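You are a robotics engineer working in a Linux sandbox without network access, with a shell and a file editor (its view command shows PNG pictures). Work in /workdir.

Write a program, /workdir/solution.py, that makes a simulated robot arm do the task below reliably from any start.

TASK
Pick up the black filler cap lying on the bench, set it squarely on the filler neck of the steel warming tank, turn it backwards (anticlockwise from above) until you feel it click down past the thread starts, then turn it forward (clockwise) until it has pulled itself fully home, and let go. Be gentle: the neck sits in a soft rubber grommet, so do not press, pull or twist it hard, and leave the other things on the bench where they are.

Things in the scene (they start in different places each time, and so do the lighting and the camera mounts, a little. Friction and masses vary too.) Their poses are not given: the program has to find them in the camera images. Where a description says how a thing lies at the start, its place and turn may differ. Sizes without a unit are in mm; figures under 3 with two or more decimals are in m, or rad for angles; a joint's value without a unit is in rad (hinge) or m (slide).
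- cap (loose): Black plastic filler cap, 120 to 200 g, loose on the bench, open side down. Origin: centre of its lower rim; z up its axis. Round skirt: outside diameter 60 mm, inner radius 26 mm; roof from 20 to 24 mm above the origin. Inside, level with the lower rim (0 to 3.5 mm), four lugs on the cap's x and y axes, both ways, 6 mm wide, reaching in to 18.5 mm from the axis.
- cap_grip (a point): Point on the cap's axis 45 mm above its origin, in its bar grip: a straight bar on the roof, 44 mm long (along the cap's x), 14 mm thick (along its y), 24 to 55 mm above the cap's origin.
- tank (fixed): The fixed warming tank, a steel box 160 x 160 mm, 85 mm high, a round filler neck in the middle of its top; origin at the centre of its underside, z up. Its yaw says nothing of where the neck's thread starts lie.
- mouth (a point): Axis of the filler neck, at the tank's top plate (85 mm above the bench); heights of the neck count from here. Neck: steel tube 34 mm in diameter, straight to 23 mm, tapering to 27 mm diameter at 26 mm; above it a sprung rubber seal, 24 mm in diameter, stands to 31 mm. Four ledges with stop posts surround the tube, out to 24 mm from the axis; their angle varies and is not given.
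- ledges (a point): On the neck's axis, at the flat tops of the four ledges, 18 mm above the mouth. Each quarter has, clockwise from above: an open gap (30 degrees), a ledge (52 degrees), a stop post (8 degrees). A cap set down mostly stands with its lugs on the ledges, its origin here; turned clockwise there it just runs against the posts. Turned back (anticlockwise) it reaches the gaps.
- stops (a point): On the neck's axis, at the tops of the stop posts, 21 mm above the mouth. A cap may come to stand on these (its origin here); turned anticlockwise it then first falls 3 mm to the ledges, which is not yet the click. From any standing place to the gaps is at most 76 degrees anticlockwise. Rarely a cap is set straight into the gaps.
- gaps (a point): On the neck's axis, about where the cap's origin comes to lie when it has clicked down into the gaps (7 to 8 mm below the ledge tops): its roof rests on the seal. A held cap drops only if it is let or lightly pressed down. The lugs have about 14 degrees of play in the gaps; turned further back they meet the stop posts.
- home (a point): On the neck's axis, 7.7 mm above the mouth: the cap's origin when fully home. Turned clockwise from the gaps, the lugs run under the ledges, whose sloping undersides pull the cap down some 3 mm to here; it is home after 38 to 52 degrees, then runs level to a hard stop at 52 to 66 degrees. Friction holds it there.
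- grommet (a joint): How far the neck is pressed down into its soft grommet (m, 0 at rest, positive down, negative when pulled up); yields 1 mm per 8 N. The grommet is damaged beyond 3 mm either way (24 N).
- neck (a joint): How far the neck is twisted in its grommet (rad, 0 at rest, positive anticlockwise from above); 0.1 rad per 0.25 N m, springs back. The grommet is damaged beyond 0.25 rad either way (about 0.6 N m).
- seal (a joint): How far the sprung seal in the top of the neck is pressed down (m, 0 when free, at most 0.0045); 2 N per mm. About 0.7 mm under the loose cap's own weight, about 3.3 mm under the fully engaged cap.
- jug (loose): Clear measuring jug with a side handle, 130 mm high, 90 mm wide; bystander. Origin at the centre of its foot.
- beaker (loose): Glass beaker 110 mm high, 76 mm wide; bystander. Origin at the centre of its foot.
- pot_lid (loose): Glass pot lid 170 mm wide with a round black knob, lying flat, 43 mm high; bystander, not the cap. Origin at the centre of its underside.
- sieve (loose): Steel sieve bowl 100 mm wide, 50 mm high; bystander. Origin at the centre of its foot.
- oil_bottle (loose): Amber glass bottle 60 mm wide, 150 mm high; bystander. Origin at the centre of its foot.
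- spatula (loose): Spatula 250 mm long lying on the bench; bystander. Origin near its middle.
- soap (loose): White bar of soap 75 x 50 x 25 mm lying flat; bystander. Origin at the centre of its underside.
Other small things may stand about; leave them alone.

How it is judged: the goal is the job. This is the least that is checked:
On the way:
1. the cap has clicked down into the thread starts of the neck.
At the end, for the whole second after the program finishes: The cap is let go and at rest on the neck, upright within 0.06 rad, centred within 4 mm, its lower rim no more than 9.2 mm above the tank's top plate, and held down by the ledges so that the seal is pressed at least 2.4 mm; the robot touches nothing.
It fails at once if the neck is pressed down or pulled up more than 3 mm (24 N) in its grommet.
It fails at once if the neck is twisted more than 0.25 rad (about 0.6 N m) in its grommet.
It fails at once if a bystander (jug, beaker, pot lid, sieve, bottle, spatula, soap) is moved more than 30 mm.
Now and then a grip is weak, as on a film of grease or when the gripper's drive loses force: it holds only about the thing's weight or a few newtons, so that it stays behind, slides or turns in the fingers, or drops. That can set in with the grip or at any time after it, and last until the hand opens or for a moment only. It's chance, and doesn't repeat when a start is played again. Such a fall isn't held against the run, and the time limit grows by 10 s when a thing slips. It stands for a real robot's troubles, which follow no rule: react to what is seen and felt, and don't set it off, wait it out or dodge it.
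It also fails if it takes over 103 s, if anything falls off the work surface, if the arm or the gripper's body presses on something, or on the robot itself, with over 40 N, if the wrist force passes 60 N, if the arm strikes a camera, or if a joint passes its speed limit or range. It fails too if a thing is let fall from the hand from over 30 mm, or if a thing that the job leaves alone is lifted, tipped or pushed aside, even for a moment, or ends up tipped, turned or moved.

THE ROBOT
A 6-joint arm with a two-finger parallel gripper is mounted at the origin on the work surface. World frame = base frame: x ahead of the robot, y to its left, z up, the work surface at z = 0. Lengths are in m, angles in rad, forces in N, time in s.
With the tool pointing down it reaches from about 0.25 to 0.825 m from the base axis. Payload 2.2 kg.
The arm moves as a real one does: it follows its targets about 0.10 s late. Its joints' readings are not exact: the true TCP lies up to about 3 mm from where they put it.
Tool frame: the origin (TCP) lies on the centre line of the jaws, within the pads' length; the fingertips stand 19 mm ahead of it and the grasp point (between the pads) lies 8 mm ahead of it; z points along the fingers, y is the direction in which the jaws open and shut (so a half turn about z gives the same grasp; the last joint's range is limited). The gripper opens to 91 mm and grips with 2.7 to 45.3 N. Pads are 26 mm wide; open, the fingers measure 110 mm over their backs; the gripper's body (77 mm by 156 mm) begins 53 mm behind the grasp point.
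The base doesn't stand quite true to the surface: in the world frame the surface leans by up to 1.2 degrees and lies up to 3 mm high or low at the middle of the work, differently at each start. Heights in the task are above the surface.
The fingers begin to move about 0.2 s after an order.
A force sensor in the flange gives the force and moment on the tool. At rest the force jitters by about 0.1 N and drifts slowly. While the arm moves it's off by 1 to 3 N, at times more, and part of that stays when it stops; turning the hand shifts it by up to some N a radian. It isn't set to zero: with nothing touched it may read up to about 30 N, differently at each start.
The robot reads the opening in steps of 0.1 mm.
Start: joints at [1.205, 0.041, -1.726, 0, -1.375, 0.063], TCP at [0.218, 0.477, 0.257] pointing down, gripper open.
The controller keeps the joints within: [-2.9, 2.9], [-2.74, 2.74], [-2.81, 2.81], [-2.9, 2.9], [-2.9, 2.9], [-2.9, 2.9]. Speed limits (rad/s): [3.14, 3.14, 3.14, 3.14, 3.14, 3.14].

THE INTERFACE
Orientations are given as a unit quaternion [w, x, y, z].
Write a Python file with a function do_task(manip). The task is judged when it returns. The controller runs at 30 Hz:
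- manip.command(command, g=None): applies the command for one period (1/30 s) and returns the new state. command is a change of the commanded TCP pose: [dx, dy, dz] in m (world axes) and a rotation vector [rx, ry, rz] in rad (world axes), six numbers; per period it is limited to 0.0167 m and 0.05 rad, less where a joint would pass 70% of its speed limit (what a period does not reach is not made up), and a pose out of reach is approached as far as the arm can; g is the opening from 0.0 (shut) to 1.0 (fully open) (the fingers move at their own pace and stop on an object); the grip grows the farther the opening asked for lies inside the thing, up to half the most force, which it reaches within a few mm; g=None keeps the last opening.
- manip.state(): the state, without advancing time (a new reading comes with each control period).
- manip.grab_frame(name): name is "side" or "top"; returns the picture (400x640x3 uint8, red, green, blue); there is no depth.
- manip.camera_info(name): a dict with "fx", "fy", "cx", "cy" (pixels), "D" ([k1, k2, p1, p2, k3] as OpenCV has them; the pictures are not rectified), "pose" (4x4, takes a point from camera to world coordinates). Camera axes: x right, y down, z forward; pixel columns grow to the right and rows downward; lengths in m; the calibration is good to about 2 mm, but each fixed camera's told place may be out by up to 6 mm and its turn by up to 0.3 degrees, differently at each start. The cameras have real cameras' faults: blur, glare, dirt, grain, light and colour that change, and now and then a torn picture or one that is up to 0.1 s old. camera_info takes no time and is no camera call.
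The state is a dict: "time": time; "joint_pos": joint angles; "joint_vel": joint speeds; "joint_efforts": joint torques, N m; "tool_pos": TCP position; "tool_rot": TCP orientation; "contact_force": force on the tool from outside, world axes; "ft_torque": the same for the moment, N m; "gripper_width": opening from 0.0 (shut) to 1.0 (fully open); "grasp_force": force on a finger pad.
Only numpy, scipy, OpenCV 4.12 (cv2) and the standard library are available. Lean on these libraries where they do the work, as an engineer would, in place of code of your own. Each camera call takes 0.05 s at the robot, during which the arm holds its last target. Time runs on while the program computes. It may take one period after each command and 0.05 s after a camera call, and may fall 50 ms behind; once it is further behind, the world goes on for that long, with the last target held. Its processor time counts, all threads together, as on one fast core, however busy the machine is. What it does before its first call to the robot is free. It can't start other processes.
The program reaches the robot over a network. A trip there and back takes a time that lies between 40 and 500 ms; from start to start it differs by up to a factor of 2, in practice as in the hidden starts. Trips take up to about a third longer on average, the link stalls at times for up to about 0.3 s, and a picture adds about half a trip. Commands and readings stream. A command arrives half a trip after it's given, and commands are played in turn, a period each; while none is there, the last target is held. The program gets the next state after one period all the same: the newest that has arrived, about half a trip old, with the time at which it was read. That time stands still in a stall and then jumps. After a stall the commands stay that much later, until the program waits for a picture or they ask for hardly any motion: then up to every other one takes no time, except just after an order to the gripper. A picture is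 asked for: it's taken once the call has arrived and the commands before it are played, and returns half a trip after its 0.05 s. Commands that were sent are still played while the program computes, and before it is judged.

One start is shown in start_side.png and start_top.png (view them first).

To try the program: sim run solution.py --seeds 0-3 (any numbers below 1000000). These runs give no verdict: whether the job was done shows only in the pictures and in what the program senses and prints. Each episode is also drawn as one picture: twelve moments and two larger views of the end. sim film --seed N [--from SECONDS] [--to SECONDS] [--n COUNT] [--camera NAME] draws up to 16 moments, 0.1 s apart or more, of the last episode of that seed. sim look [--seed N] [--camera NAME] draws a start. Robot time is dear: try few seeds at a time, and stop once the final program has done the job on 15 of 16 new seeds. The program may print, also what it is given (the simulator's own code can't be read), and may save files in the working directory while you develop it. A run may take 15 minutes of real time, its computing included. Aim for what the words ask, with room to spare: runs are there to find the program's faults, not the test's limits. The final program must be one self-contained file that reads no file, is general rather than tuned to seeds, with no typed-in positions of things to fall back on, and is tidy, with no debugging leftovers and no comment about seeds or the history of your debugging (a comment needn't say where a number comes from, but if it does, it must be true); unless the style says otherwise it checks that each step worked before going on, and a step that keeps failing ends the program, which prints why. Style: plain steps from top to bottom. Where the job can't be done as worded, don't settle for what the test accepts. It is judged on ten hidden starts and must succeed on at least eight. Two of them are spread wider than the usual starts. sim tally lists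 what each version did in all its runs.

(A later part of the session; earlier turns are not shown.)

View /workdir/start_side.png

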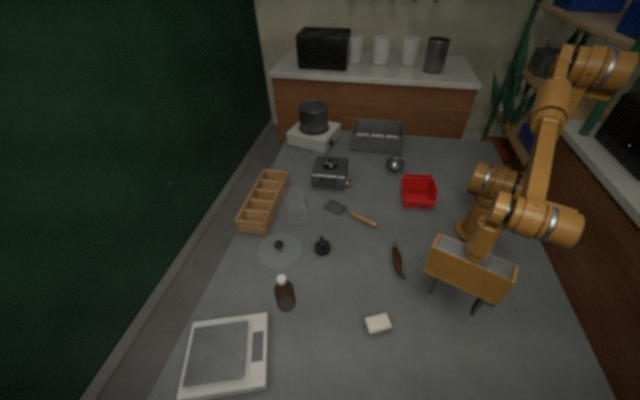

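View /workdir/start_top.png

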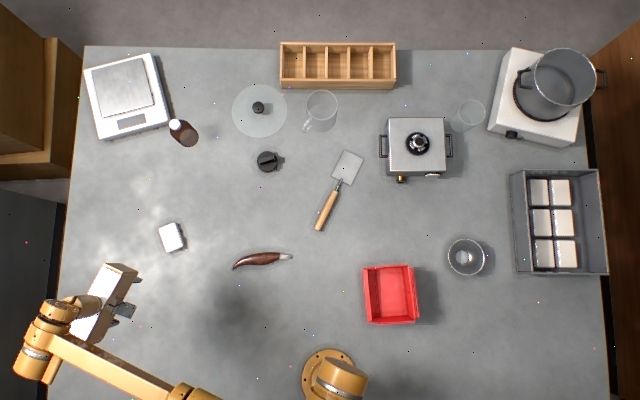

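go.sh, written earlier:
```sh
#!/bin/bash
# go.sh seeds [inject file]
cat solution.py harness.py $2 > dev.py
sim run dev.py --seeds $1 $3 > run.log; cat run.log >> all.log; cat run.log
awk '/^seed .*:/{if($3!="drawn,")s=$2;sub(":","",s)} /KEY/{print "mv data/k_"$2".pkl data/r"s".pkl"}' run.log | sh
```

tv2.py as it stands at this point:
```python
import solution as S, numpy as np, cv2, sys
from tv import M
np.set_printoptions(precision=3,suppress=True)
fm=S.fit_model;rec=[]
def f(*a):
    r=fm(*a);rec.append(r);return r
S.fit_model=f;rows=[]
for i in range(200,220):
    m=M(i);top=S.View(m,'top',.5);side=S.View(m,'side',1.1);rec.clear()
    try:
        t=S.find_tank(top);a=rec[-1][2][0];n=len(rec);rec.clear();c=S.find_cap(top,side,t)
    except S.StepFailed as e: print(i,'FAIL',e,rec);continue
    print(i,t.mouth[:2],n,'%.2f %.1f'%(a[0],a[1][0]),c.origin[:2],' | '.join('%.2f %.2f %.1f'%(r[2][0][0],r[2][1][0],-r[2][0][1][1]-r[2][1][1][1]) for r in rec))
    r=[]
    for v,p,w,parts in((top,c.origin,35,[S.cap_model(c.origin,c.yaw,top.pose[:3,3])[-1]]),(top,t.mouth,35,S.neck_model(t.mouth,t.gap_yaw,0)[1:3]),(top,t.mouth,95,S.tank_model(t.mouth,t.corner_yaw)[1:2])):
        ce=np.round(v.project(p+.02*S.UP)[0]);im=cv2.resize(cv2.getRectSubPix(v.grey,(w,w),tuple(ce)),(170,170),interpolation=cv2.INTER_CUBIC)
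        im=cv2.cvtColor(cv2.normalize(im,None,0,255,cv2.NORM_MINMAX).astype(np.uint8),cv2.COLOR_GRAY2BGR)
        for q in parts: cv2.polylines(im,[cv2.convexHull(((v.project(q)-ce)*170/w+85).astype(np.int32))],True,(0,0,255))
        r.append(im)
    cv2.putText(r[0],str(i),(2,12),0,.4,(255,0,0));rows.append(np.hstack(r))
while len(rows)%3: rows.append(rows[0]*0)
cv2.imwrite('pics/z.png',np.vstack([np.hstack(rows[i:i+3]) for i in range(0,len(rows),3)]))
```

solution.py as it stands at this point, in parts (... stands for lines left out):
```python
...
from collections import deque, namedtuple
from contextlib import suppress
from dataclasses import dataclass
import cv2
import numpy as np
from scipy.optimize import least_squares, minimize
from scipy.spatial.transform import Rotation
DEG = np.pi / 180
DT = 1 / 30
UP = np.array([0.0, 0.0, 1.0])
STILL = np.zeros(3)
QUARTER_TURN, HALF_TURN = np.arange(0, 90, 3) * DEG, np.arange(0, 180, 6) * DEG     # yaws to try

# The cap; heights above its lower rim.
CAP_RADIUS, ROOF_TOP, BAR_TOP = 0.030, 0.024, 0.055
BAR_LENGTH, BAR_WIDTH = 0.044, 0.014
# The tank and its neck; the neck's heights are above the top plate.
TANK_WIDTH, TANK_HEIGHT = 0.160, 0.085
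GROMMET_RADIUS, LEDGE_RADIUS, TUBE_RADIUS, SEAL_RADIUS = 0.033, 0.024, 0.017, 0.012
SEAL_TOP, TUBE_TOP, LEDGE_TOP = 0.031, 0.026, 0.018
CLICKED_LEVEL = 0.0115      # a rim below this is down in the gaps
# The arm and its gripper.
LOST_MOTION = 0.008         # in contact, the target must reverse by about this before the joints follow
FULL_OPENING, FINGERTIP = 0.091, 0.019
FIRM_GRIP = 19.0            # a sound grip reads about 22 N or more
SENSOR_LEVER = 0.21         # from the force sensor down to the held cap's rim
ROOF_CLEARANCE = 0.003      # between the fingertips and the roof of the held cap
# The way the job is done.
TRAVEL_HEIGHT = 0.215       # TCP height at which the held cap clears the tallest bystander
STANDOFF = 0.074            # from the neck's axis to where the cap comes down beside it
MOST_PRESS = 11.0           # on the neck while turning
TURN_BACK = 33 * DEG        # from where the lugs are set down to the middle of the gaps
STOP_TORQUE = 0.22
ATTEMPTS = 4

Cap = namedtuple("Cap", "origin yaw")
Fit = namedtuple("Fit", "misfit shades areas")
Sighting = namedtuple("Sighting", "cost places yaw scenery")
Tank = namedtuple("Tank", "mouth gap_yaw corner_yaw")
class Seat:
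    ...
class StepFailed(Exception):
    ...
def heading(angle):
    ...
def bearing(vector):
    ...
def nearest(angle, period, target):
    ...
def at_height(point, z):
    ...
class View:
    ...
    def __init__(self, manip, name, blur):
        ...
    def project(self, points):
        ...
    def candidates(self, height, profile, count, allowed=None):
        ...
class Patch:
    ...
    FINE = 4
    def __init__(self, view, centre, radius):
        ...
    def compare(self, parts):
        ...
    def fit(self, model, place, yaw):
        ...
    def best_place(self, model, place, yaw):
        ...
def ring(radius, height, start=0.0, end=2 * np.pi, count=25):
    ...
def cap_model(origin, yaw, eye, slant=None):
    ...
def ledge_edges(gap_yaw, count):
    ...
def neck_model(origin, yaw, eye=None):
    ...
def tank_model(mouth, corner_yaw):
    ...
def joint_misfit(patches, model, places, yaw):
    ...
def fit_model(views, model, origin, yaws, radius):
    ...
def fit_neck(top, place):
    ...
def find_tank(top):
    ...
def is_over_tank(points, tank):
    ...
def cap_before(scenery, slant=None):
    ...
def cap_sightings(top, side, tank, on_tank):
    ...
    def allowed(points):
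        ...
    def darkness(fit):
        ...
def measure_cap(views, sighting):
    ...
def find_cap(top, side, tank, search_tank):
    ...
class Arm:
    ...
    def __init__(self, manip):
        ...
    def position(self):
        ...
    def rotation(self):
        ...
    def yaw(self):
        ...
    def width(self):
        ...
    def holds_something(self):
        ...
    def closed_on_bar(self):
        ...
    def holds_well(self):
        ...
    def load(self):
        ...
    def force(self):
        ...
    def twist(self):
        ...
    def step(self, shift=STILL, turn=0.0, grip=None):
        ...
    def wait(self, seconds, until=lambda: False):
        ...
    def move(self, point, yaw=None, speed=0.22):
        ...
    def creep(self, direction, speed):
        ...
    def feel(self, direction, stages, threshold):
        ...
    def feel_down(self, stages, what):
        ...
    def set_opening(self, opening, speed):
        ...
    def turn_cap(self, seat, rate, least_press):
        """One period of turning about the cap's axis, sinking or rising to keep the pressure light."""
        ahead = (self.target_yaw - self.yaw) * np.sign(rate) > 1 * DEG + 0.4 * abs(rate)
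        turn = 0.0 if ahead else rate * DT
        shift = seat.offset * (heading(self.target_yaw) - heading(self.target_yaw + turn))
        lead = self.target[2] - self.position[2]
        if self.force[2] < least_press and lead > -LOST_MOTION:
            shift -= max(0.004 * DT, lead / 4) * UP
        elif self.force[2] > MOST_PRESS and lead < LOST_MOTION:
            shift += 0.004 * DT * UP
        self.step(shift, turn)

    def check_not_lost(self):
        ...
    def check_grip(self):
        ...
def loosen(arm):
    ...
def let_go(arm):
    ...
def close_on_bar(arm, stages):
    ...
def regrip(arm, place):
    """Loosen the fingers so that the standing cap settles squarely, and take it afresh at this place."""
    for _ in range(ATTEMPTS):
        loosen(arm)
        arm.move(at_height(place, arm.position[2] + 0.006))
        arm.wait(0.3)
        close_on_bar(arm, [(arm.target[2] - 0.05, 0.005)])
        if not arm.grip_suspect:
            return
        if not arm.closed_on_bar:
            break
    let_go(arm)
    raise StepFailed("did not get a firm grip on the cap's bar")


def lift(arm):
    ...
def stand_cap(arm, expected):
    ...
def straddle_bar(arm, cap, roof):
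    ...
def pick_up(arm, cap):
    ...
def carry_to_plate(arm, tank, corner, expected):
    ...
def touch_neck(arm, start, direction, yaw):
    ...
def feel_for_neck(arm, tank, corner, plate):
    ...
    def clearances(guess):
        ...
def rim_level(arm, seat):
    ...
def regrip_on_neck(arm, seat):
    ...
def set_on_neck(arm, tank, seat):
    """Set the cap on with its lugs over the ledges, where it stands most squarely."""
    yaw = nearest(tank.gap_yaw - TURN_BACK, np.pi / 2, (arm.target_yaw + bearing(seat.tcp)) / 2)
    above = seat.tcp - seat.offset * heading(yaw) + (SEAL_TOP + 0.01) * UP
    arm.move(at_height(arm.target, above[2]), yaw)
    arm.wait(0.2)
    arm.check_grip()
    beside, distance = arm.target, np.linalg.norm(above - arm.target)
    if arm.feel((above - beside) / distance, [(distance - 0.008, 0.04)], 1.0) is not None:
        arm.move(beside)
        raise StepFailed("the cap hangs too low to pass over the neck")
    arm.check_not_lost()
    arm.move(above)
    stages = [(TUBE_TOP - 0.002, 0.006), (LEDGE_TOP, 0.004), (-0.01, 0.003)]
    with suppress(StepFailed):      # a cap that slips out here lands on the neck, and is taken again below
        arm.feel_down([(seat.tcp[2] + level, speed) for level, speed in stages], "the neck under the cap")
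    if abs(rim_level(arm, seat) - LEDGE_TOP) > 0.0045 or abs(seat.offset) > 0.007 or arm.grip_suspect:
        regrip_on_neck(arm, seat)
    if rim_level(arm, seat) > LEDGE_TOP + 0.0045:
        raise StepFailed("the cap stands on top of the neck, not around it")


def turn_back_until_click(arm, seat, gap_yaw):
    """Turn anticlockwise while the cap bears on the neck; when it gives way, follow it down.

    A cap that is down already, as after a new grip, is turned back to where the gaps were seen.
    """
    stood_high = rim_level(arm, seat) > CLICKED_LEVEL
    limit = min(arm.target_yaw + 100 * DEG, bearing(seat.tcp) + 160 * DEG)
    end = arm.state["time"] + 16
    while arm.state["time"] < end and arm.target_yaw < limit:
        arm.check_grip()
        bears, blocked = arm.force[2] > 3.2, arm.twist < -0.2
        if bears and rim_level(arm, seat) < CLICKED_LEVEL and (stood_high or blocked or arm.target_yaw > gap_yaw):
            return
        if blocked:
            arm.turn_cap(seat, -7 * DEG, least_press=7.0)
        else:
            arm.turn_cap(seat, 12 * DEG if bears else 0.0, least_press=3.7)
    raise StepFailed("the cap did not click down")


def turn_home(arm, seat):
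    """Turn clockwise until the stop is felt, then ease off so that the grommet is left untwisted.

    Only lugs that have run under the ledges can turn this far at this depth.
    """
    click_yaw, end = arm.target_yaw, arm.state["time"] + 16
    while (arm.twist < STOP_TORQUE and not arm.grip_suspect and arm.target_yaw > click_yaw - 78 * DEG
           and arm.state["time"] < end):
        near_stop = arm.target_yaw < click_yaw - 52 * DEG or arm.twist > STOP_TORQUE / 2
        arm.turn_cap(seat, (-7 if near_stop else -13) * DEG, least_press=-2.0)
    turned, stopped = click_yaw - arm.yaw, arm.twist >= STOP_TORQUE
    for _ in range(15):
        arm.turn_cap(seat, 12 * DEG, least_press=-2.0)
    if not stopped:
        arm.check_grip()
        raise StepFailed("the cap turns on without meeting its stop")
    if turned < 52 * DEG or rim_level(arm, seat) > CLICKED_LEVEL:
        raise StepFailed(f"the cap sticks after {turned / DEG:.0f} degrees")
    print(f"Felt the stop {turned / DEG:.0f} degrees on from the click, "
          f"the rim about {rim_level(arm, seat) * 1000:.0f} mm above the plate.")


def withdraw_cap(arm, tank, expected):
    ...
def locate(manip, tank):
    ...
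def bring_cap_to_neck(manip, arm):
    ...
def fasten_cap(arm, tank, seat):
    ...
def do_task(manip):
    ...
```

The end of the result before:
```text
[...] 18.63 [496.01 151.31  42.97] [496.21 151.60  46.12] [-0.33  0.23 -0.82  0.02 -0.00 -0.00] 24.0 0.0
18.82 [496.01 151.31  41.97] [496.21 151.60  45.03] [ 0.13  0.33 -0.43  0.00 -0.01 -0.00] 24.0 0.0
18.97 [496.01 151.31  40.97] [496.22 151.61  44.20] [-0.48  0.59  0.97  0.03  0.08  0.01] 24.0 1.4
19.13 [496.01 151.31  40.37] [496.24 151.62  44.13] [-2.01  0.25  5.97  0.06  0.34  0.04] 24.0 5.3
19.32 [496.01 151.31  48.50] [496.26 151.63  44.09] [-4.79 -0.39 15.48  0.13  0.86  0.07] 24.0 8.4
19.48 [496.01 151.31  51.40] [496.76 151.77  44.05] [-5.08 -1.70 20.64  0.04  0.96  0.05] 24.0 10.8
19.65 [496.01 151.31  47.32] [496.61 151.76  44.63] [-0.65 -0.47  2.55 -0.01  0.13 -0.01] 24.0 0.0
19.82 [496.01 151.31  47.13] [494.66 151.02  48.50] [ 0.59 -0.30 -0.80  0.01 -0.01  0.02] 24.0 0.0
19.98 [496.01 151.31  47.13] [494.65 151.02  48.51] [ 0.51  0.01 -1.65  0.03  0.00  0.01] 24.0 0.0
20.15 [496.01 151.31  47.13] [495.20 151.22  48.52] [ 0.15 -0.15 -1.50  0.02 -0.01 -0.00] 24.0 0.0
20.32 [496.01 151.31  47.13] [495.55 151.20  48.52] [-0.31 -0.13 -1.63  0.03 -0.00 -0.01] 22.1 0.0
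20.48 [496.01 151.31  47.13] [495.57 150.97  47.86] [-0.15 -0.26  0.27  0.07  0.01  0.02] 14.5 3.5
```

```bash
cd /workdir; md5sum solution.py; sim run solution.py --seeds 400-407 | tee f2.log | grep -v -E "drawn|printed"
```

```text
51ee320991e4121a17753cf76f5acc4d  solution.py
seed 400: ran (58.58 s, 1.08 s of it while the program computed)
  peaks (forces smoothed over 0.04 s; joint_speed as a share of its limit): {'wrist_N': 16.92, 'joint_speed': 0.44}
    Felt the stop 64 degrees on from the click, the rim about 5 mm above the plate.
    The cap is home.
seed 401: ran (60.43 s, 0.96 s of it while the program computed)
  peaks (forces smoothed over 0.04 s; joint_speed as a share of its limit): {'wrist_N': 15.06, 'joint_speed': 0.44}
    Felt the stop 66 degrees on from the click, the rim about 5 mm above the plate.
    The cap is home.
seed 402: ran (54.78 s, 0.95 s of it while the program computed)
  peaks (forces smoothed over 0.04 s; joint_speed as a share of its limit): {'wrist_N': 11.96, 'joint_speed': 0.44}
    Felt the stop 63 degrees on from the click, the rim about 6 mm above the plate.
    The cap is home.
seed 403: ran (87.67 s, 0.88 s of it while the program computed)
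  peaks (forces smoothed over 0.04 s; joint_speed as a share of its limit): {'wrist_N': 13.47, 'joint_speed': 0.44}
    Taking a new grip: the cap sticks after 11 degrees
    Taking a new grip: the cap did not click down
    Felt the stop 62 degrees on from the click, the rim about 0 mm above the plate.
    The cap is home.
seed 404: ran (58.08 s, 0.92 s of it while the program computed)
  peaks (forces smoothed over 0.04 s; joint_speed as a share of its limit): {'wrist_N': 20.68, 'joint_speed': 0.44}
    Felt the stop 63 degrees on from the click, the rim about 7 mm above the plate.
    The cap is home.
seed 405: ran (53.6 s, 1.07 s of it while the program computed)
  peaks (forces smoothed over 0.04 s; joint_speed as a share of its limit): {'wrist_N': 16.02, 'joint_speed': 0.44}
    Felt the stop 63 degrees on from the click, the rim about 7 mm above the plate.
    The cap is home.
seed 406: ran (56.93 s, 1.01 s of it while the program computed)
  peaks (forces smoothed over 0.04 s; joint_speed as a share of its limit): {'wrist_N': 12.14, 'joint_speed': 0.44}
    Felt the stop 65 degrees on from the click, the rim about 5 mm above the plate.
    The cap is home.
seed 407: ran (58.43 s, 1.01 s of it while the program computed)
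  peaks (forces smoothed over 0.04 s; joint_speed as a share of its limit): {'wrist_N': 12.88, 'joint_speed': 0.52}
    Felt the stop 65 degrees on from the click, the rim about 7 mm above the plate.
    The cap is home.
8 run
```

```bash
cd /workdir; sim film --seed 403 --from 30 --to 87 --n 16 --camera top; ./go.sh 403 | grep -v -E "KEY|loosen"
```

```text
picture: /workdir/pics/part_1_403.png
seed 403: ran (58.56 s, 1.01 s of it while the program computed)
  peaks (forces smoothed over 0.04 s; joint_speed as a share of its limit): {'wrist_N': 15.04, 'joint_speed': 0.44}
  printed:
    find_tank Tank(mouth=([ 0.5579, -0.1734,  0.085 ]), gap_yaw=(0.7330382858376184), corner_yaw=(1.2042771838760873))
    find_cap Cap(origin=([0.52  , 0.2386, 0.    ]), yaw=(1.4660765716752369))
    straddle_bar  t=8.9 [520.0437 238.92    57.1962] yaw 84.0 Fz -3.3..0.7 Fxy 1.5 Mz -0.02..0.05
    close_on_bar  t=13.5 [519.8102 238.511   46.484 ] yaw 84.0 Fz -0.7..12.9 Fxy 3.8 Mz -0.02..0.03
    pick_up 0.1314840447755889 t=14.6 [520.6336 239.0183 210.4641] yaw 84.0 Fz -3.5..12.9 Fxy 3.8 Mz -0.02..0.05
    carry_to_plate 0.13392406318693634 t=20.5 [ 489.0491 -146.5348  133.9241] yaw 69.0 Fz -3.0..3.7 Fxy 1.0 Mz -0.01..0.02
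    feel_for_neck Seat(tcp=([ 0.5621, -0.1692,  0.1339]), offset=(0.00537597968021428)) t=33.5 [ 576.2304 -117.1205  143.9339] yaw -21.0 Fz -1.2..12.6 Fxy 7.2 Mz -0.04..0.06
    set_on_neck  t=42.4 [ 557.247  -169.5081  149.7775] yaw 9.0 Fz -1.0..3.1 Fxy 4.5 Mz -0.02..0.03
    turn_back_until_click  t=48.7 [ 558.796  -172.7562  140.3607] yaw 46.2 Fz -1.8..12.3 Fxy 4.4 Mz -0.05..0.00
    Felt the stop 65 degrees on from the click, the rim about 4 mm above the plate.
    turn_home  t=55.6 [ 557.5262 -169.3151  138.2983] yaw -19.4 Fz 3.6..16.0 Fxy 5.8 Mz 0.00..0.28
    The cap is home.
seed 403 drawn, picture: /workdir/pics/film_80_403.png
1 run
```

```bash
cd /workdir; python3 plot.py data/r403.pkl 41 58; cp pics/plot.png pics/plot4.png; cat > inject3.py <<'E'

_fn=feel_for_neck
def feel_for_neck(*a):
    s=_fn(*a); s.tcp[2]+=.0055; return s
E
./go.sh 403 inject3.py | grep -v -E "KEY|loosen|close_on|find_"; python3 plot.py data/r403.pkl 41 99
```

View /workdir/pics/plot4.png

View /workdir/pics/plot.png

View /workdir/pics/part_1_403.png

```text
seed 403: ran (63.52 s, 0.96 s of it while the program computed)
  peaks (forces smoothed over 0.04 s; joint_speed as a share of its limit): {'wrist_N': 13.13, 'joint_speed': 0.44}
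  printed:
    straddle_bar  t=8.8 [520.0515 238.9215  57.2002] yaw 84.0 Fz -3.4..0.8 Fxy 1.5 Mz -0.02..0.04
    pick_up 0.13131430716005435 t=14.5 [520.7034 239.0493 207.4128] yaw 84.0 Fz -3.4..12.6 Fxy 3.9 Mz -0.02..0.04
    carry_to_plate 0.133744449056823 t=20.4 [ 489.084  -146.5175  133.7444] yaw 69.0 Fz -3.4..3.6 Fxy 0.9 Mz -0.02..0.02
    feel_for_neck Seat(tcp=([ 0.5621, -0.1692,  0.1337]), offset=(0.005453474447821802)) t=33.3 [ 576.1155 -117.0849  143.7171] yaw -21.0 Fz -1.1..12.3 Fxy 7.5 Mz -0.04..0.06
    regrip  t=49.7 [ 562.1441 -168.9922  148.9986] yaw 9.0 Fz -0.4..9.6 Fxy 2.0 Mz -0.02..0.01
    set_on_neck  t=49.7 [ 562.1441 -168.9922  148.9986] yaw 9.0 Fz -1.1..9.6 Fxy 4.7 Mz -0.02..0.03
    turn_back_until_click  t=53.8 [ 563.8812 -169.0898  148.5677] yaw 37.1 Fz -1.1..12.4 Fxy 3.9 Mz -0.06..0.00
    Felt the stop 65 degrees on from the click, the rim about 11 mm above the plate.
    turn_home  t=60.6 [ 562.4016 -169.1631  149.9598] yaw -22.4 Fz -2.5..6.0 Fxy 4.1 Mz -0.04..0.28
    The cap is home.
seed 403 drawn, picture: /workdir/pics/film_81_403.png
1 run
```

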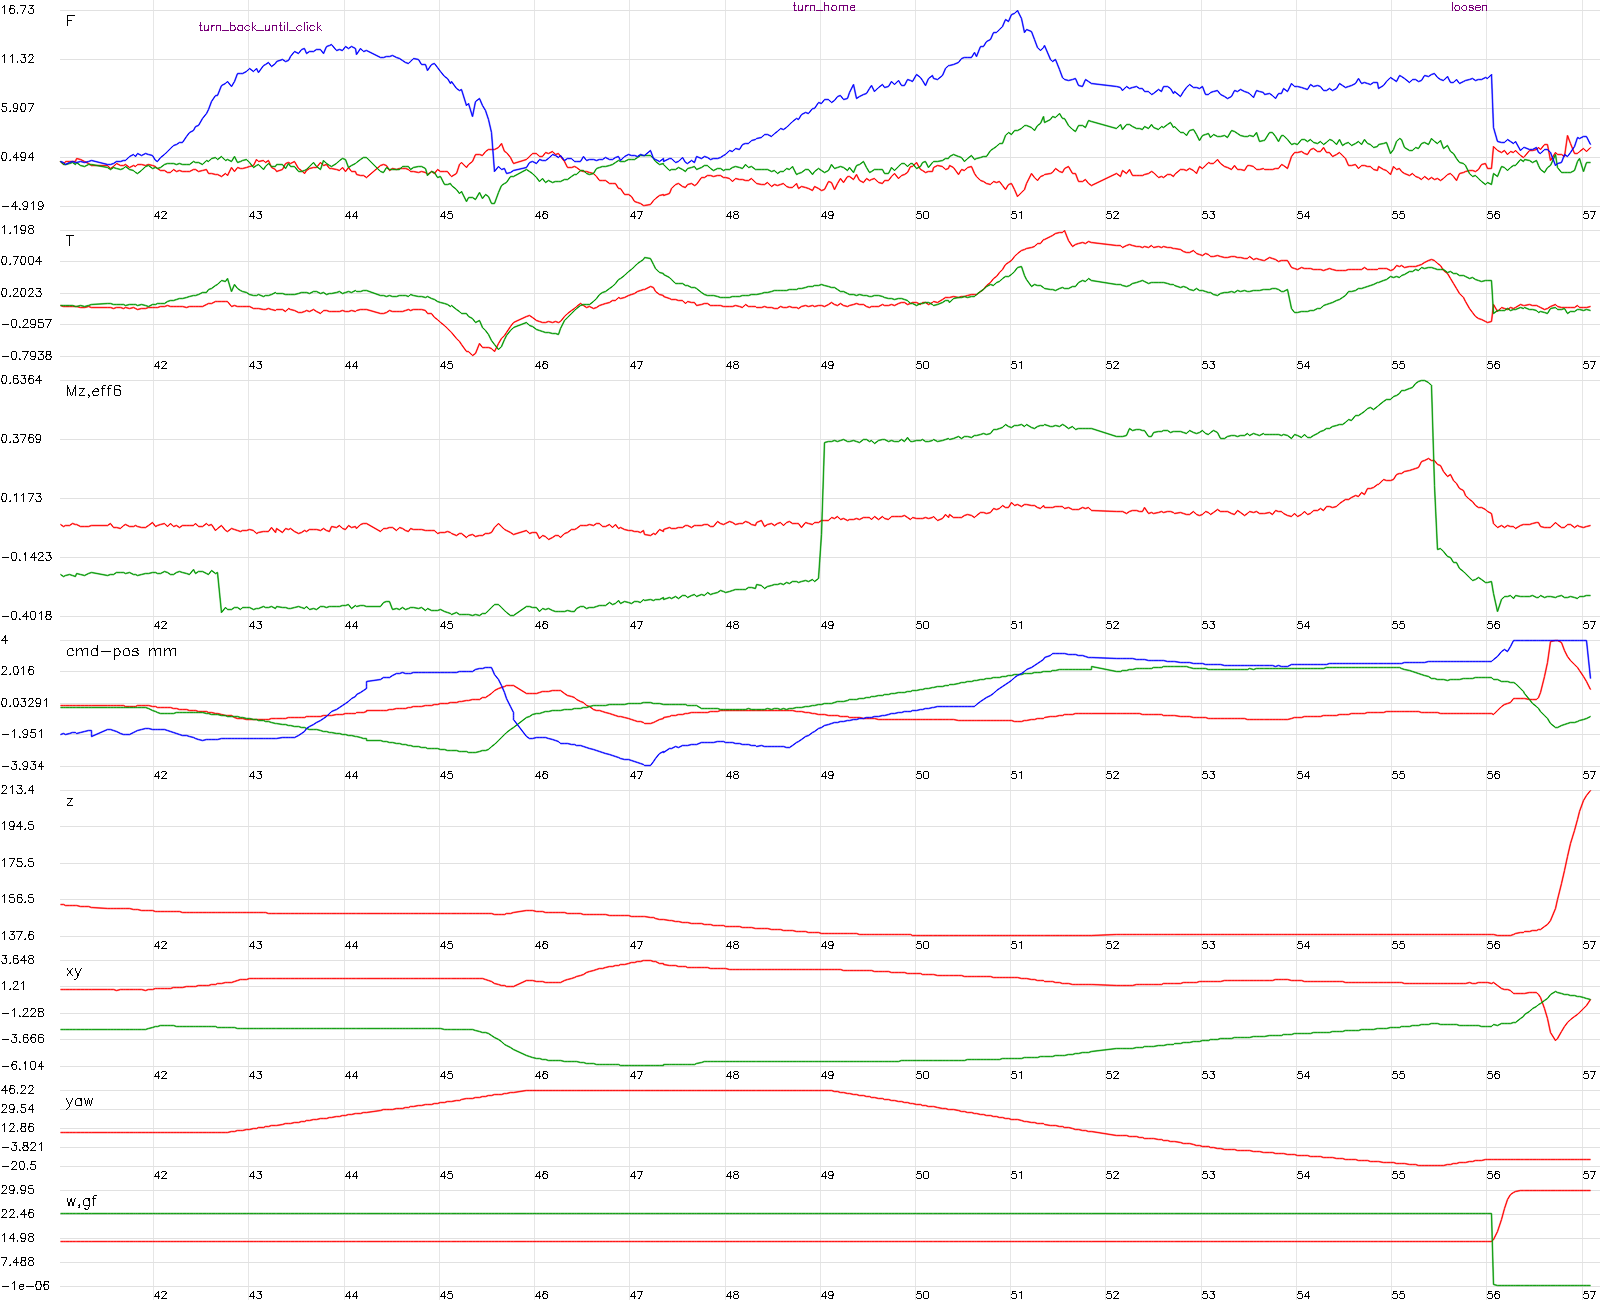

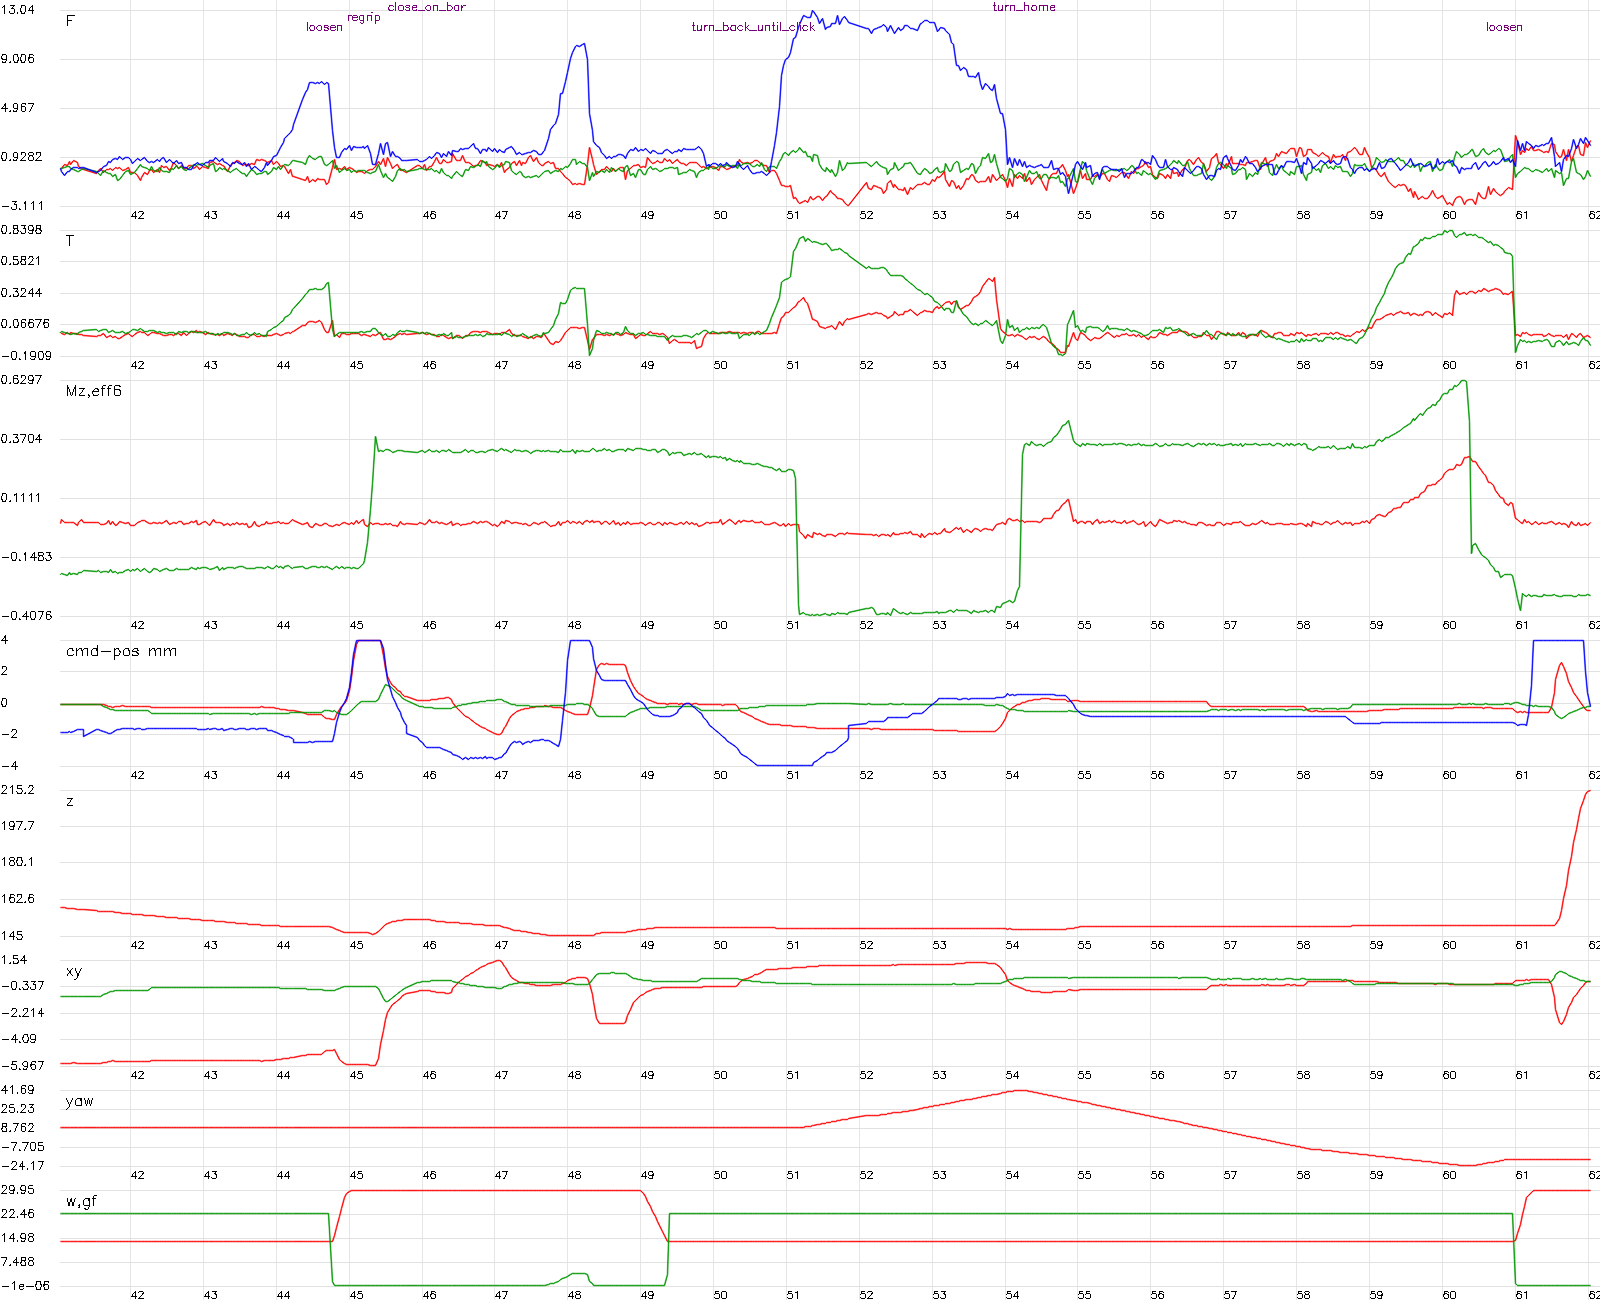

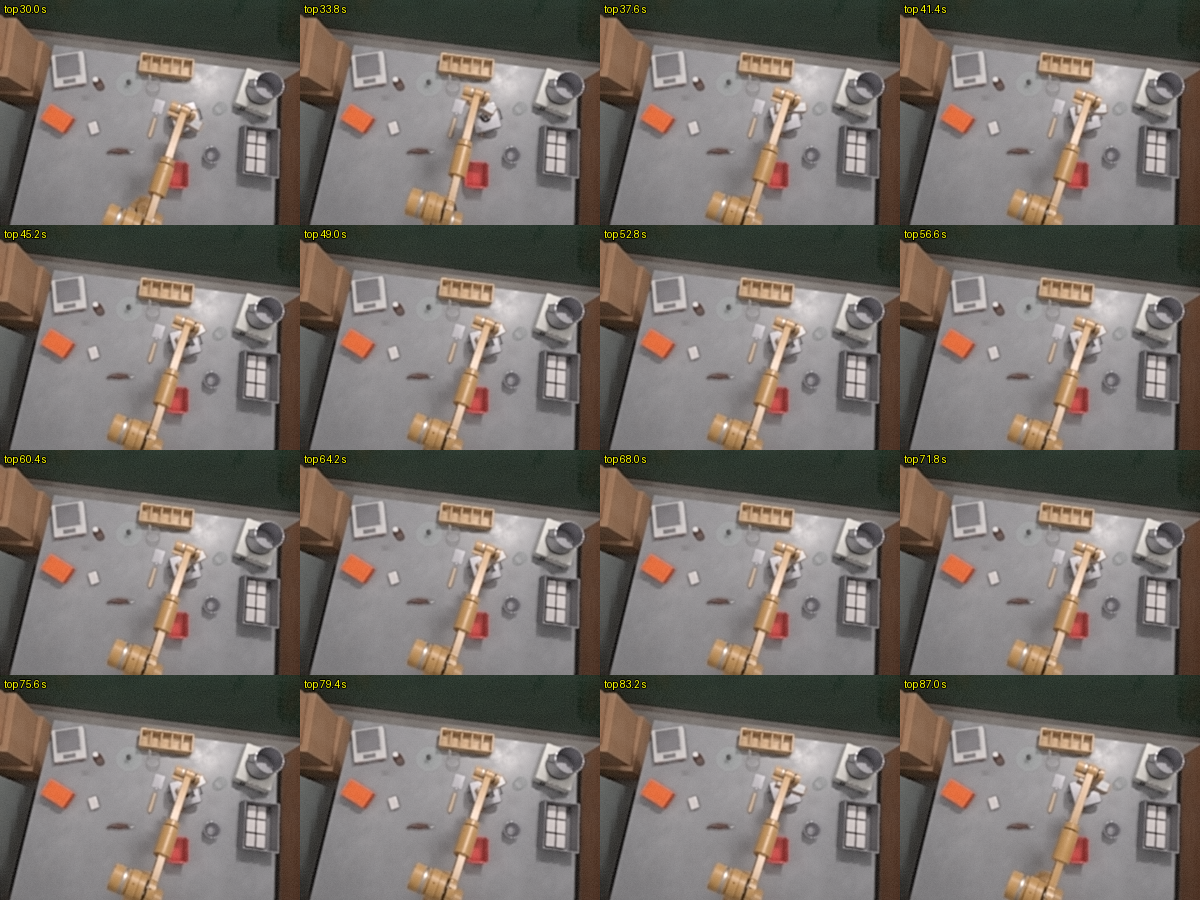

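```bash
cd /workdir; python3 - <<'E'
s=open('solution.py').read()
def rep(a,b):
    global s
    assert s.count(a)==1,(s.count(a),a)
    s=s.replace(a,b)
rep("SEAL_TOP, TUBE_TOP, LEDGE_TOP = 0.031, 0.026, 0.018","SEAL_TOP, TUBE_TOP, LEDGE_TOP, GAP_LEVEL = 0.031, 0.026, 0.018, 0.0095")
rep("CLICKED_LEVEL = 0.0115","CLICKED_LEVEL = 0.013 ")
rep("MOST_PRESS = 11.0","MOST_PRESS = 10.0")
rep("and lead > -LOST_MOTION:","and lead > -2 * LOST_MOTION:")
rep("shift += 0.004 * DT * UP","shift += 0.006 * DT * UP")
rep("arm.position[2] + 0.006))","arm.position[2] + LOST_MOTION))")
rep('''    if abs(rim_level(arm, seat) - LEDGE_TOP) > 0.0045 or abs(seat.offset) > 0.007 or arm.grip_suspect:
''','''    in_gaps = rim_level(arm, seat) < GAP_LEVEL and not arm.grip_suspect
    if abs(rim_level(arm, seat) - LEDGE_TOP) > 0.0045 or abs(seat.offset) > 0.005 or arm.grip_suspect:
''')
rep('''not around it")
''','''not around it")
    # From here on, heights count from where the cap stands, whatever it has done in the fingers before.
    seat.tcp[2] = arm.position[2] - (GAP_LEVEL if in_gaps else LEDGE_TOP)
''')
a=s.index("def turn_back_until_click");b=s.index("def turn_home")
s=s[:a]+'''def turn_back_until_click(arm, seat, gap_yaw):
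    """Turn anticlockwise while the cap bears on the neck; when it gives way, follow it down.

    Fingers sliding down the bar feel much the same. So the drop counts only once the cap bears
    steadily where the gaps were seen, or has met the posts behind them.
    """
    limit = min(arm.target_yaw + 100 * DEG, bearing(seat.tcp) + 160 * DEG)
    end, met_posts, steady = arm.state["time"] + 16, False, 0
    while arm.state["time"] < end and arm.target_yaw < limit:
        arm.check_grip()
        bears, blocked, down = arm.force[2] > 3.0, arm.twist < -0.2, rim_level(arm, seat) < CLICKED_LEVEL
        met_posts |= blocked and down
        arrived = down and (met_posts or arm.target_yaw > gap_yaw)
        steady = steady + 1 if arrived and bears and abs(arm.yaw - arm.target_yaw) < 1 * DEG else 0
        if steady > 5:
            return
        if blocked:
            arm.turn_cap(seat, -7 * DEG, least_press=7.0)
        else:
            rate = (9 if down else 12) * DEG
            arm.turn_cap(seat, rate if bears and not arrived else 0.0, least_press=3.3)
    raise StepFailed("the cap did not click down")


'''+s[b:]
rep("click_yaw - 78 * DEG","click_yaw - 84 * DEG")
open('solution.py','w').write(s)
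E
cat > inject4.py <<'E'

_key=lambda:'%06d'%int(abs(_D['info']['top']['pose'][0][3])*1e6%1e6)
_sn=set_on_neck
def set_on_neck(arm,tank,seat):
    _sn(arm,tank,seat)
    if _key()=='282237': seat.tcp[2]+=.007      # height reference spoilt after set-down
_ft=find_tank
def find_tank(*a):
    t=_ft(*a); return t._replace(gap_yaw=t.gap_yaw+{'288367':33,'270530':-38}.get(_key(),0)*DEG)   # straight into gaps / onto posts
E
./go.sh 0-2 inject4.py | grep -v -E "KEY|loosen|close_on|find_|straddle|pick_up|carry"
```

```text
seed 0: ran (57.37 s, 0.96 s of it while the program computed)
  peaks (forces smoothed over 0.04 s; joint_speed as a share of its limit): {'wrist_N': 11.21, 'joint_speed': 0.44}
  printed:
    feel_for_neck Seat(tcp=([ 0.5032, -0.1307,  0.1339]), offset=(0.000575056130937534)) t=33.3 [ 553.8712 -113.4364  144.2888] yaw -72.0 Fz -1.1..6.7 Fxy 8.8 Mz -0.03..0.05
    set_on_neck  t=41.7 [ 503.1672 -129.9786  150.2376] yaw -54.0 Fz -0.6..3.3 Fxy 7.4 Mz -0.01..0.01
    turn_back_until_click  t=47.9 [ 502.9185 -130.1818  140.2694] yaw -21.0 Fz -0.1..7.8 Fxy 1.7 Mz -0.03..0.00
    Felt the stop 64 degrees on from the click, the rim about -0 mm above the plate.
    turn_home  t=54.5 [ 503.1441 -130.0086  138.755 ] yaw -84.9 Fz 2.3..7.5 Fxy 2.6 Mz 0.00..0.27
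    The cap is home.
seed 1: ran (69.78 s, 0.95 s of it while the program computed)
  peaks (forces smoothed over 0.04 s; joint_speed as a share of its limit): {'wrist_N': 18.38, 'joint_speed': 0.44}
  printed:
    feel_for_neck Seat(tcp=([ 0.624 , -0.2191,  0.132 ]), offset=(-0.003518079441046127)) t=38.5 [ 644.7659 -169.4112  141.9255] yaw -17.9 Fz -1.2..11.7 Fxy 6.5 Mz -0.06..0.03
    regrip  t=56.2 [ 624.0052 -218.7805  138.1277] yaw 3.0 Fz -0.3..5.4 Fxy 3.3 Mz -0.02..0.02
    set_on_neck  t=56.2 [ 624.0052 -218.7805  138.1277] yaw 3.0 Fz -1.5..5.4 Fxy 6.2 Mz -0.05..0.02
    turn_back_until_click  t=59.5 [ 625.3229 -218.8664  134.6686] yaw 11.9 Fz -0.7..9.0 Fxy 7.3 Mz -0.27..0.00
    Felt the stop 69 degrees on from the click, the rim about 6 mm above the plate.
    turn_home  t=66.8 [ 625.6451 -219.7925  134.749 ] yaw -57.1 Fz 5.9..8.5 Fxy 6.0 Mz 0.00..0.28
    The cap is home.
seed 2: ran (72.85 s, 0.91 s of it while the program computed)
  peaks (forces smoothed over 0.04 s; joint_speed as a share of its limit): {'wrist_N': 17.78, 'joint_speed': 0.44}
  printed:
    feel_for_neck Seat(tcp=([ 0.417 , -0.1707,  0.1295]), offset=(-0.005737689356124352)) t=36.3 [ 469.0526 -157.0443  139.8188] yaw -69.0 Fz -1.9..17.9 Fxy 9.4 Mz -0.09..0.07
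    regrip  t=49.7 [ 417.2445 -170.0365  148.7941] yaw -59.0 Fz -0.3..10.6 Fxy 2.9 Mz -0.02..0.04
    set_on_neck  t=49.7 [ 417.2445 -170.0365  148.7941] yaw -59.0 Fz -0.8..10.6 Fxy 6.8 Mz -0.10..0.04
    turn_back_until_click  t=63.5 [ 417.236  -170.5068  135.5335] yaw 12.2 Fz -2.4..13.9 Fxy 8.1 Mz -0.10..0.00
    Felt the stop 63 degrees on from the click, the rim about 4 mm above the plate.
    turn_home  t=69.9 [ 417.6143 -170.0991  134.7193] yaw -50.0 Fz 4.6..7.4 Fxy 4.5 Mz 0.00..0.27
    The cap is home.
seed 0 drawn, picture: /workdir/pics/film_84_0.png
seed 1 drawn, picture: /workdir/pics/film_84_1.png
seed 2 drawn, picture: /workdir/pics/film_84_2.png
3 run
```

```bash
cd /workdir; sed -i 's/end, met_posts, steady = arm.state\["time"\] + 16/end, met_posts, steady = arm.state["time"] + 20/' solution.py; md5sum solution.py; sim run solution.py --seeds 500-507 | tee f3.log | grep -v -E "drawn|printed"
```

```text
d353c00ea0369dcd6149fe5db52107c6  solution.py
seed 500: ran (57.38 s, 0.99 s of it while the program computed)
  peaks (forces smoothed over 0.04 s; joint_speed as a share of its limit): {'wrist_N': 15.73, 'joint_speed': 0.53}
    Felt the stop 68 degrees on from the click, the rim about 8 mm above the plate.
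    The cap is home.
seed 501: ran (67.54 s, 1.02 s of it while the program computed)
  peaks (forces smoothed over 0.04 s; joint_speed as a share of its limit): {'wrist_N': 13.42, 'joint_speed': 0.44}
    Felt the stop 66 degrees on from the click, the rim about 7 mm above the plate.
    The cap is home.
seed 502: ran (61.63 s, 1.0 s of it while the program computed)
  peaks (forces smoothed over 0.04 s; joint_speed as a share of its limit): {'wrist_N': 13.02, 'joint_speed': 0.5}
    Felt the stop 66 degrees on from the click, the rim about 7 mm above the plate.
    The cap is home.
seed 503: ran (57.67 s, 1.06 s of it while the program computed)
  peaks (forces smoothed over 0.04 s; joint_speed as a share of its limit): {'wrist_N': 11.98, 'joint_speed': 0.44}
    Felt the stop 62 degrees on from the click, the rim about 7 mm above the plate.
    The cap is home.
seed 504: ran (59.16 s, 1.14 s of it while the program computed)
  peaks (forces smoothed over 0.04 s; joint_speed as a share of its limit): {'wrist_N': 13.47, 'joint_speed': 0.44}
    Felt the stop 65 degrees on from the click, the rim about 7 mm above the plate.
    The cap is home.
seed 505: ran (63.82 s, 1.01 s of it while the program computed)
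  peaks (forces smoothed over 0.04 s; joint_speed as a share of its limit): {'wrist_N': 12.79, 'joint_speed': 0.44}
    Felt the stop 65 degrees on from the click, the rim about 6 mm above the plate.
    The cap is home.
seed 506: ran (63.13 s, 1.12 s of it while the program computed)
  peaks (forces smoothed over 0.04 s; joint_speed as a share of its limit): {'wrist_N': 21.08, 'joint_speed': 0.44}
    Felt the stop 66 degrees on from the click, the rim about 7 mm above the plate.
    The cap is home.
seed 507: ran (83.58 s, 1.16 s of it while the program computed)
  peaks (forces smoothed over 0.04 s; joint_speed as a share of its limit): {'wrist_N': 19.09, 'joint_speed': 0.44}
    Starting over: the grip on the cap gave way
    Felt the stop 60 degrees on from the click, the rim about 8 mm above the plate.
    The cap is home.
8 run
```

```bash
cd /workdir; sim run solution.py --seeds 508-515 | tee f4.log | grep -v -E "drawn|printed"; python3 - <<'E'
import re,cv2,numpy as np
r=[]
for s,p in re.findall(r'seed (\d+) drawn, picture: (\S+)',open('f3.log').read()+open('f4.log').read()):
    im=cv2.imread(p);a=cv2.resize(im[:225,:300],(600,450))[110:400,160:400];b=im[675:,600:][110:400,160:400]
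    c=cv2.resize(np.hstack([a,b]),(420,254));c=cv2.convertScaleAbs(c,alpha=115/c.mean());cv2.putText(c,s,(3,14),0,.5,(0,255,255));r.append(c)
cv2.imwrite('pics/z.png',np.vstack([np.hstack(r[i:i+4]) for i in range(0,16,4)]))
E
```

View /workdir/pics/z.png

```text
seed 508: ran (64.68 s, 1.13 s of it while the program computed)
  peaks (forces smoothed over 0.04 s; joint_speed as a share of its limit): {'wrist_N': 12.55, 'joint_speed': 0.44}
    Felt the stop 64 degrees on from the click, the rim about 7 mm above the plate.
    The cap is home.
seed 509: ran (61.29 s, 1.04 s of it while the program computed)
  peaks (forces smoothed over 0.04 s; joint_speed as a share of its limit): {'wrist_N': 17.26, 'joint_speed': 0.44}
    Felt the stop 61 degrees on from the click, the rim about 7 mm above the plate.
    The cap is home.
seed 510: ran (64.3 s, 1.12 s of it while the program computed)
  peaks (forces smoothed over 0.04 s; joint_speed as a share of its limit): {'wrist_N': 12.46, 'joint_speed': 0.44}
    Felt the stop 67 degrees on from the click, the rim about 7 mm above the plate.
    The cap is home.
seed 511: ran (67.38 s, 1.11 s of it while the program computed)
  peaks (forces smoothed over 0.04 s; joint_speed as a share of its limit): {'wrist_N': 12.15, 'joint_speed': 0.44}
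    Felt the stop 65 degrees on from the click, the rim about 6 mm above the plate.
    The cap is home.
seed 512: ran (64.81 s, 0.94 s of it while the program computed)
  peaks (forces smoothed over 0.04 s; joint_speed as a share of its limit): {'wrist_N': 16.04, 'joint_speed': 0.44}
    Felt the stop 64 degrees on from the click, the rim about 7 mm above the plate.
    The cap is home.
seed 513: ran (55.67 s, 0.84 s of it while the program computed)
  peaks (forces smoothed over 0.04 s; joint_speed as a share of its limit): {'wrist_N': 10.27, 'joint_speed': 0.44}
    Felt the stop 64 degrees on from the click, the rim about 7 mm above the plate.
    The cap is home.
seed 514: ran (57.71 s, 1.08 s of it while the program computed)
  peaks (forces smoothed over 0.04 s; joint_speed as a share of its limit): {'wrist_N': 15.07, 'joint_speed': 0.44}
    Felt the stop 65 degrees on from the click, the rim about 7 mm above the plate.
    The cap is home.
seed 515: ran (58.28 s, 1.09 s of it while the program computed)
  peaks (forces smoothed over 0.04 s; joint_speed as a share of its limit): {'wrist_N': 12.76, 'joint_speed': 0.44}
    Felt the stop 66 degrees on from the click, the rim about 8 mm above the plate.
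    The cap is home.
8 run
```

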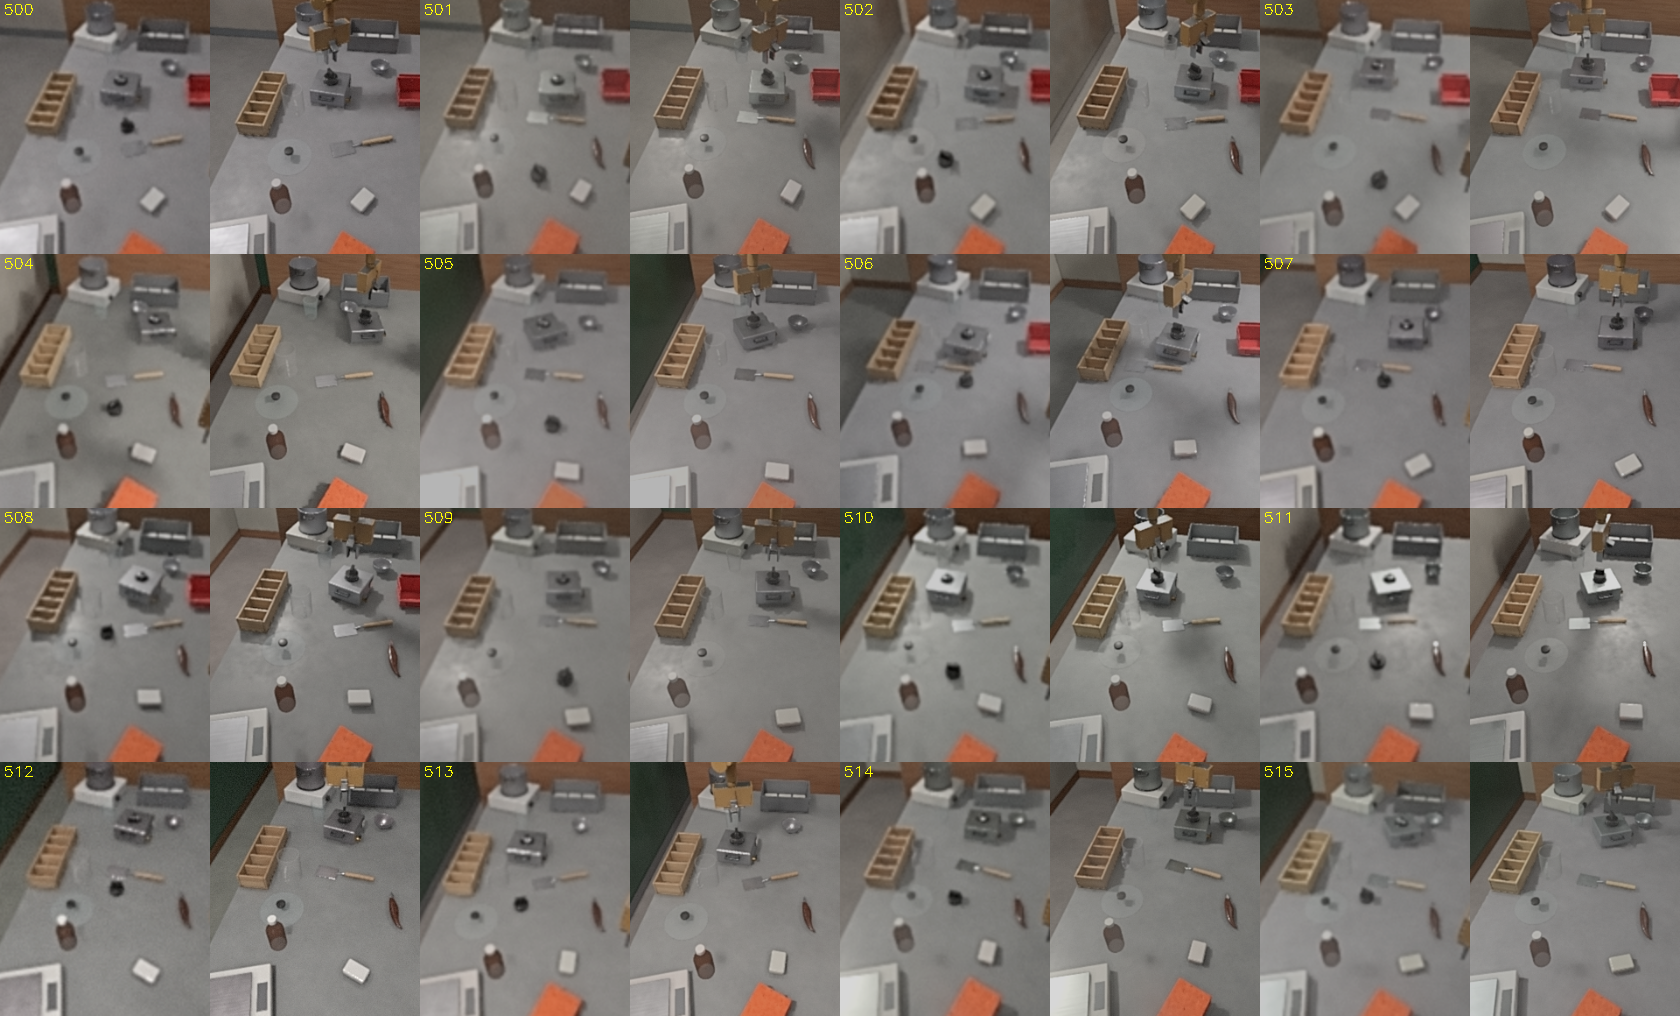

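```bash
cd /workdir; md5sum solution.py; grep -n -i -E "seed|open\(|pickle|debug" solution.py; wc -l solution.py; sim tally | tail -12
```

```text
d353c00ea0369dcd6149fe5db52107c6  solution.py
738 solution.py
version 4, dev.py: 6 runs, on seeds 2-7; peak wrist force 18 N, highest fall 1 mm, largest shift of a thing to be left alone 0 mm
version 5, dev.py: 8 runs, on seeds 4-5,8-13; peak wrist force 22 N, highest fall 0 mm, largest shift of a thing to be left alone 0 mm
version 6, dev.py: 6 runs, on seeds 0-3,6-7; peak wrist force 60 N, highest fall 117 mm, largest shift of a thing to be left alone 14 mm
version 7, dev.py: 2 runs, on seeds 1,7; peak wrist force 17 N, highest fall 117 mm, largest shift of a thing to be left alone 23 mm
version 8, dev.py: 1 runs, on seeds 7; peak wrist force 14 N, highest fall 50 mm, largest shift of a thing to be left alone 0 mm
version 9, solution.py: 8 runs, on seeds 300-307; peak wrist force 48 N, highest fall 0 mm, largest shift of a thing to be left alone 0 mm
version 10, dev.py: 2 runs, on seeds 305,403; peak wrist force 26 N, highest fall 0 mm, largest shift of a thing to be left alone 0 mm
version 11, dev.py: 3 runs, on seeds 0-2; peak wrist force 22 N, highest fall 0 mm, largest shift of a thing to be left alone 0 mm
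version 12, solution.py: 8 runs, on seeds 400-407; peak wrist force 21 N, highest fall 0 mm, largest shift of a thing to be left alone 1 mm
version 13, dev.py: 1 runs, on seeds 403; peak wrist force 13 N, highest fall 0 mm, largest shift of a thing to be left alone 0 mm
version 14, dev.py: 3 runs, on seeds 0-2; peak wrist force 18 N, highest fall 0 mm, largest shift of a thing to be left alone 0 mm
version 15, solution.py as it stands: 16 runs, on seeds 500-515; peak wrist force 21 N, highest fall 0 mm, largest shift of a thing to be left alone 0 mm
```

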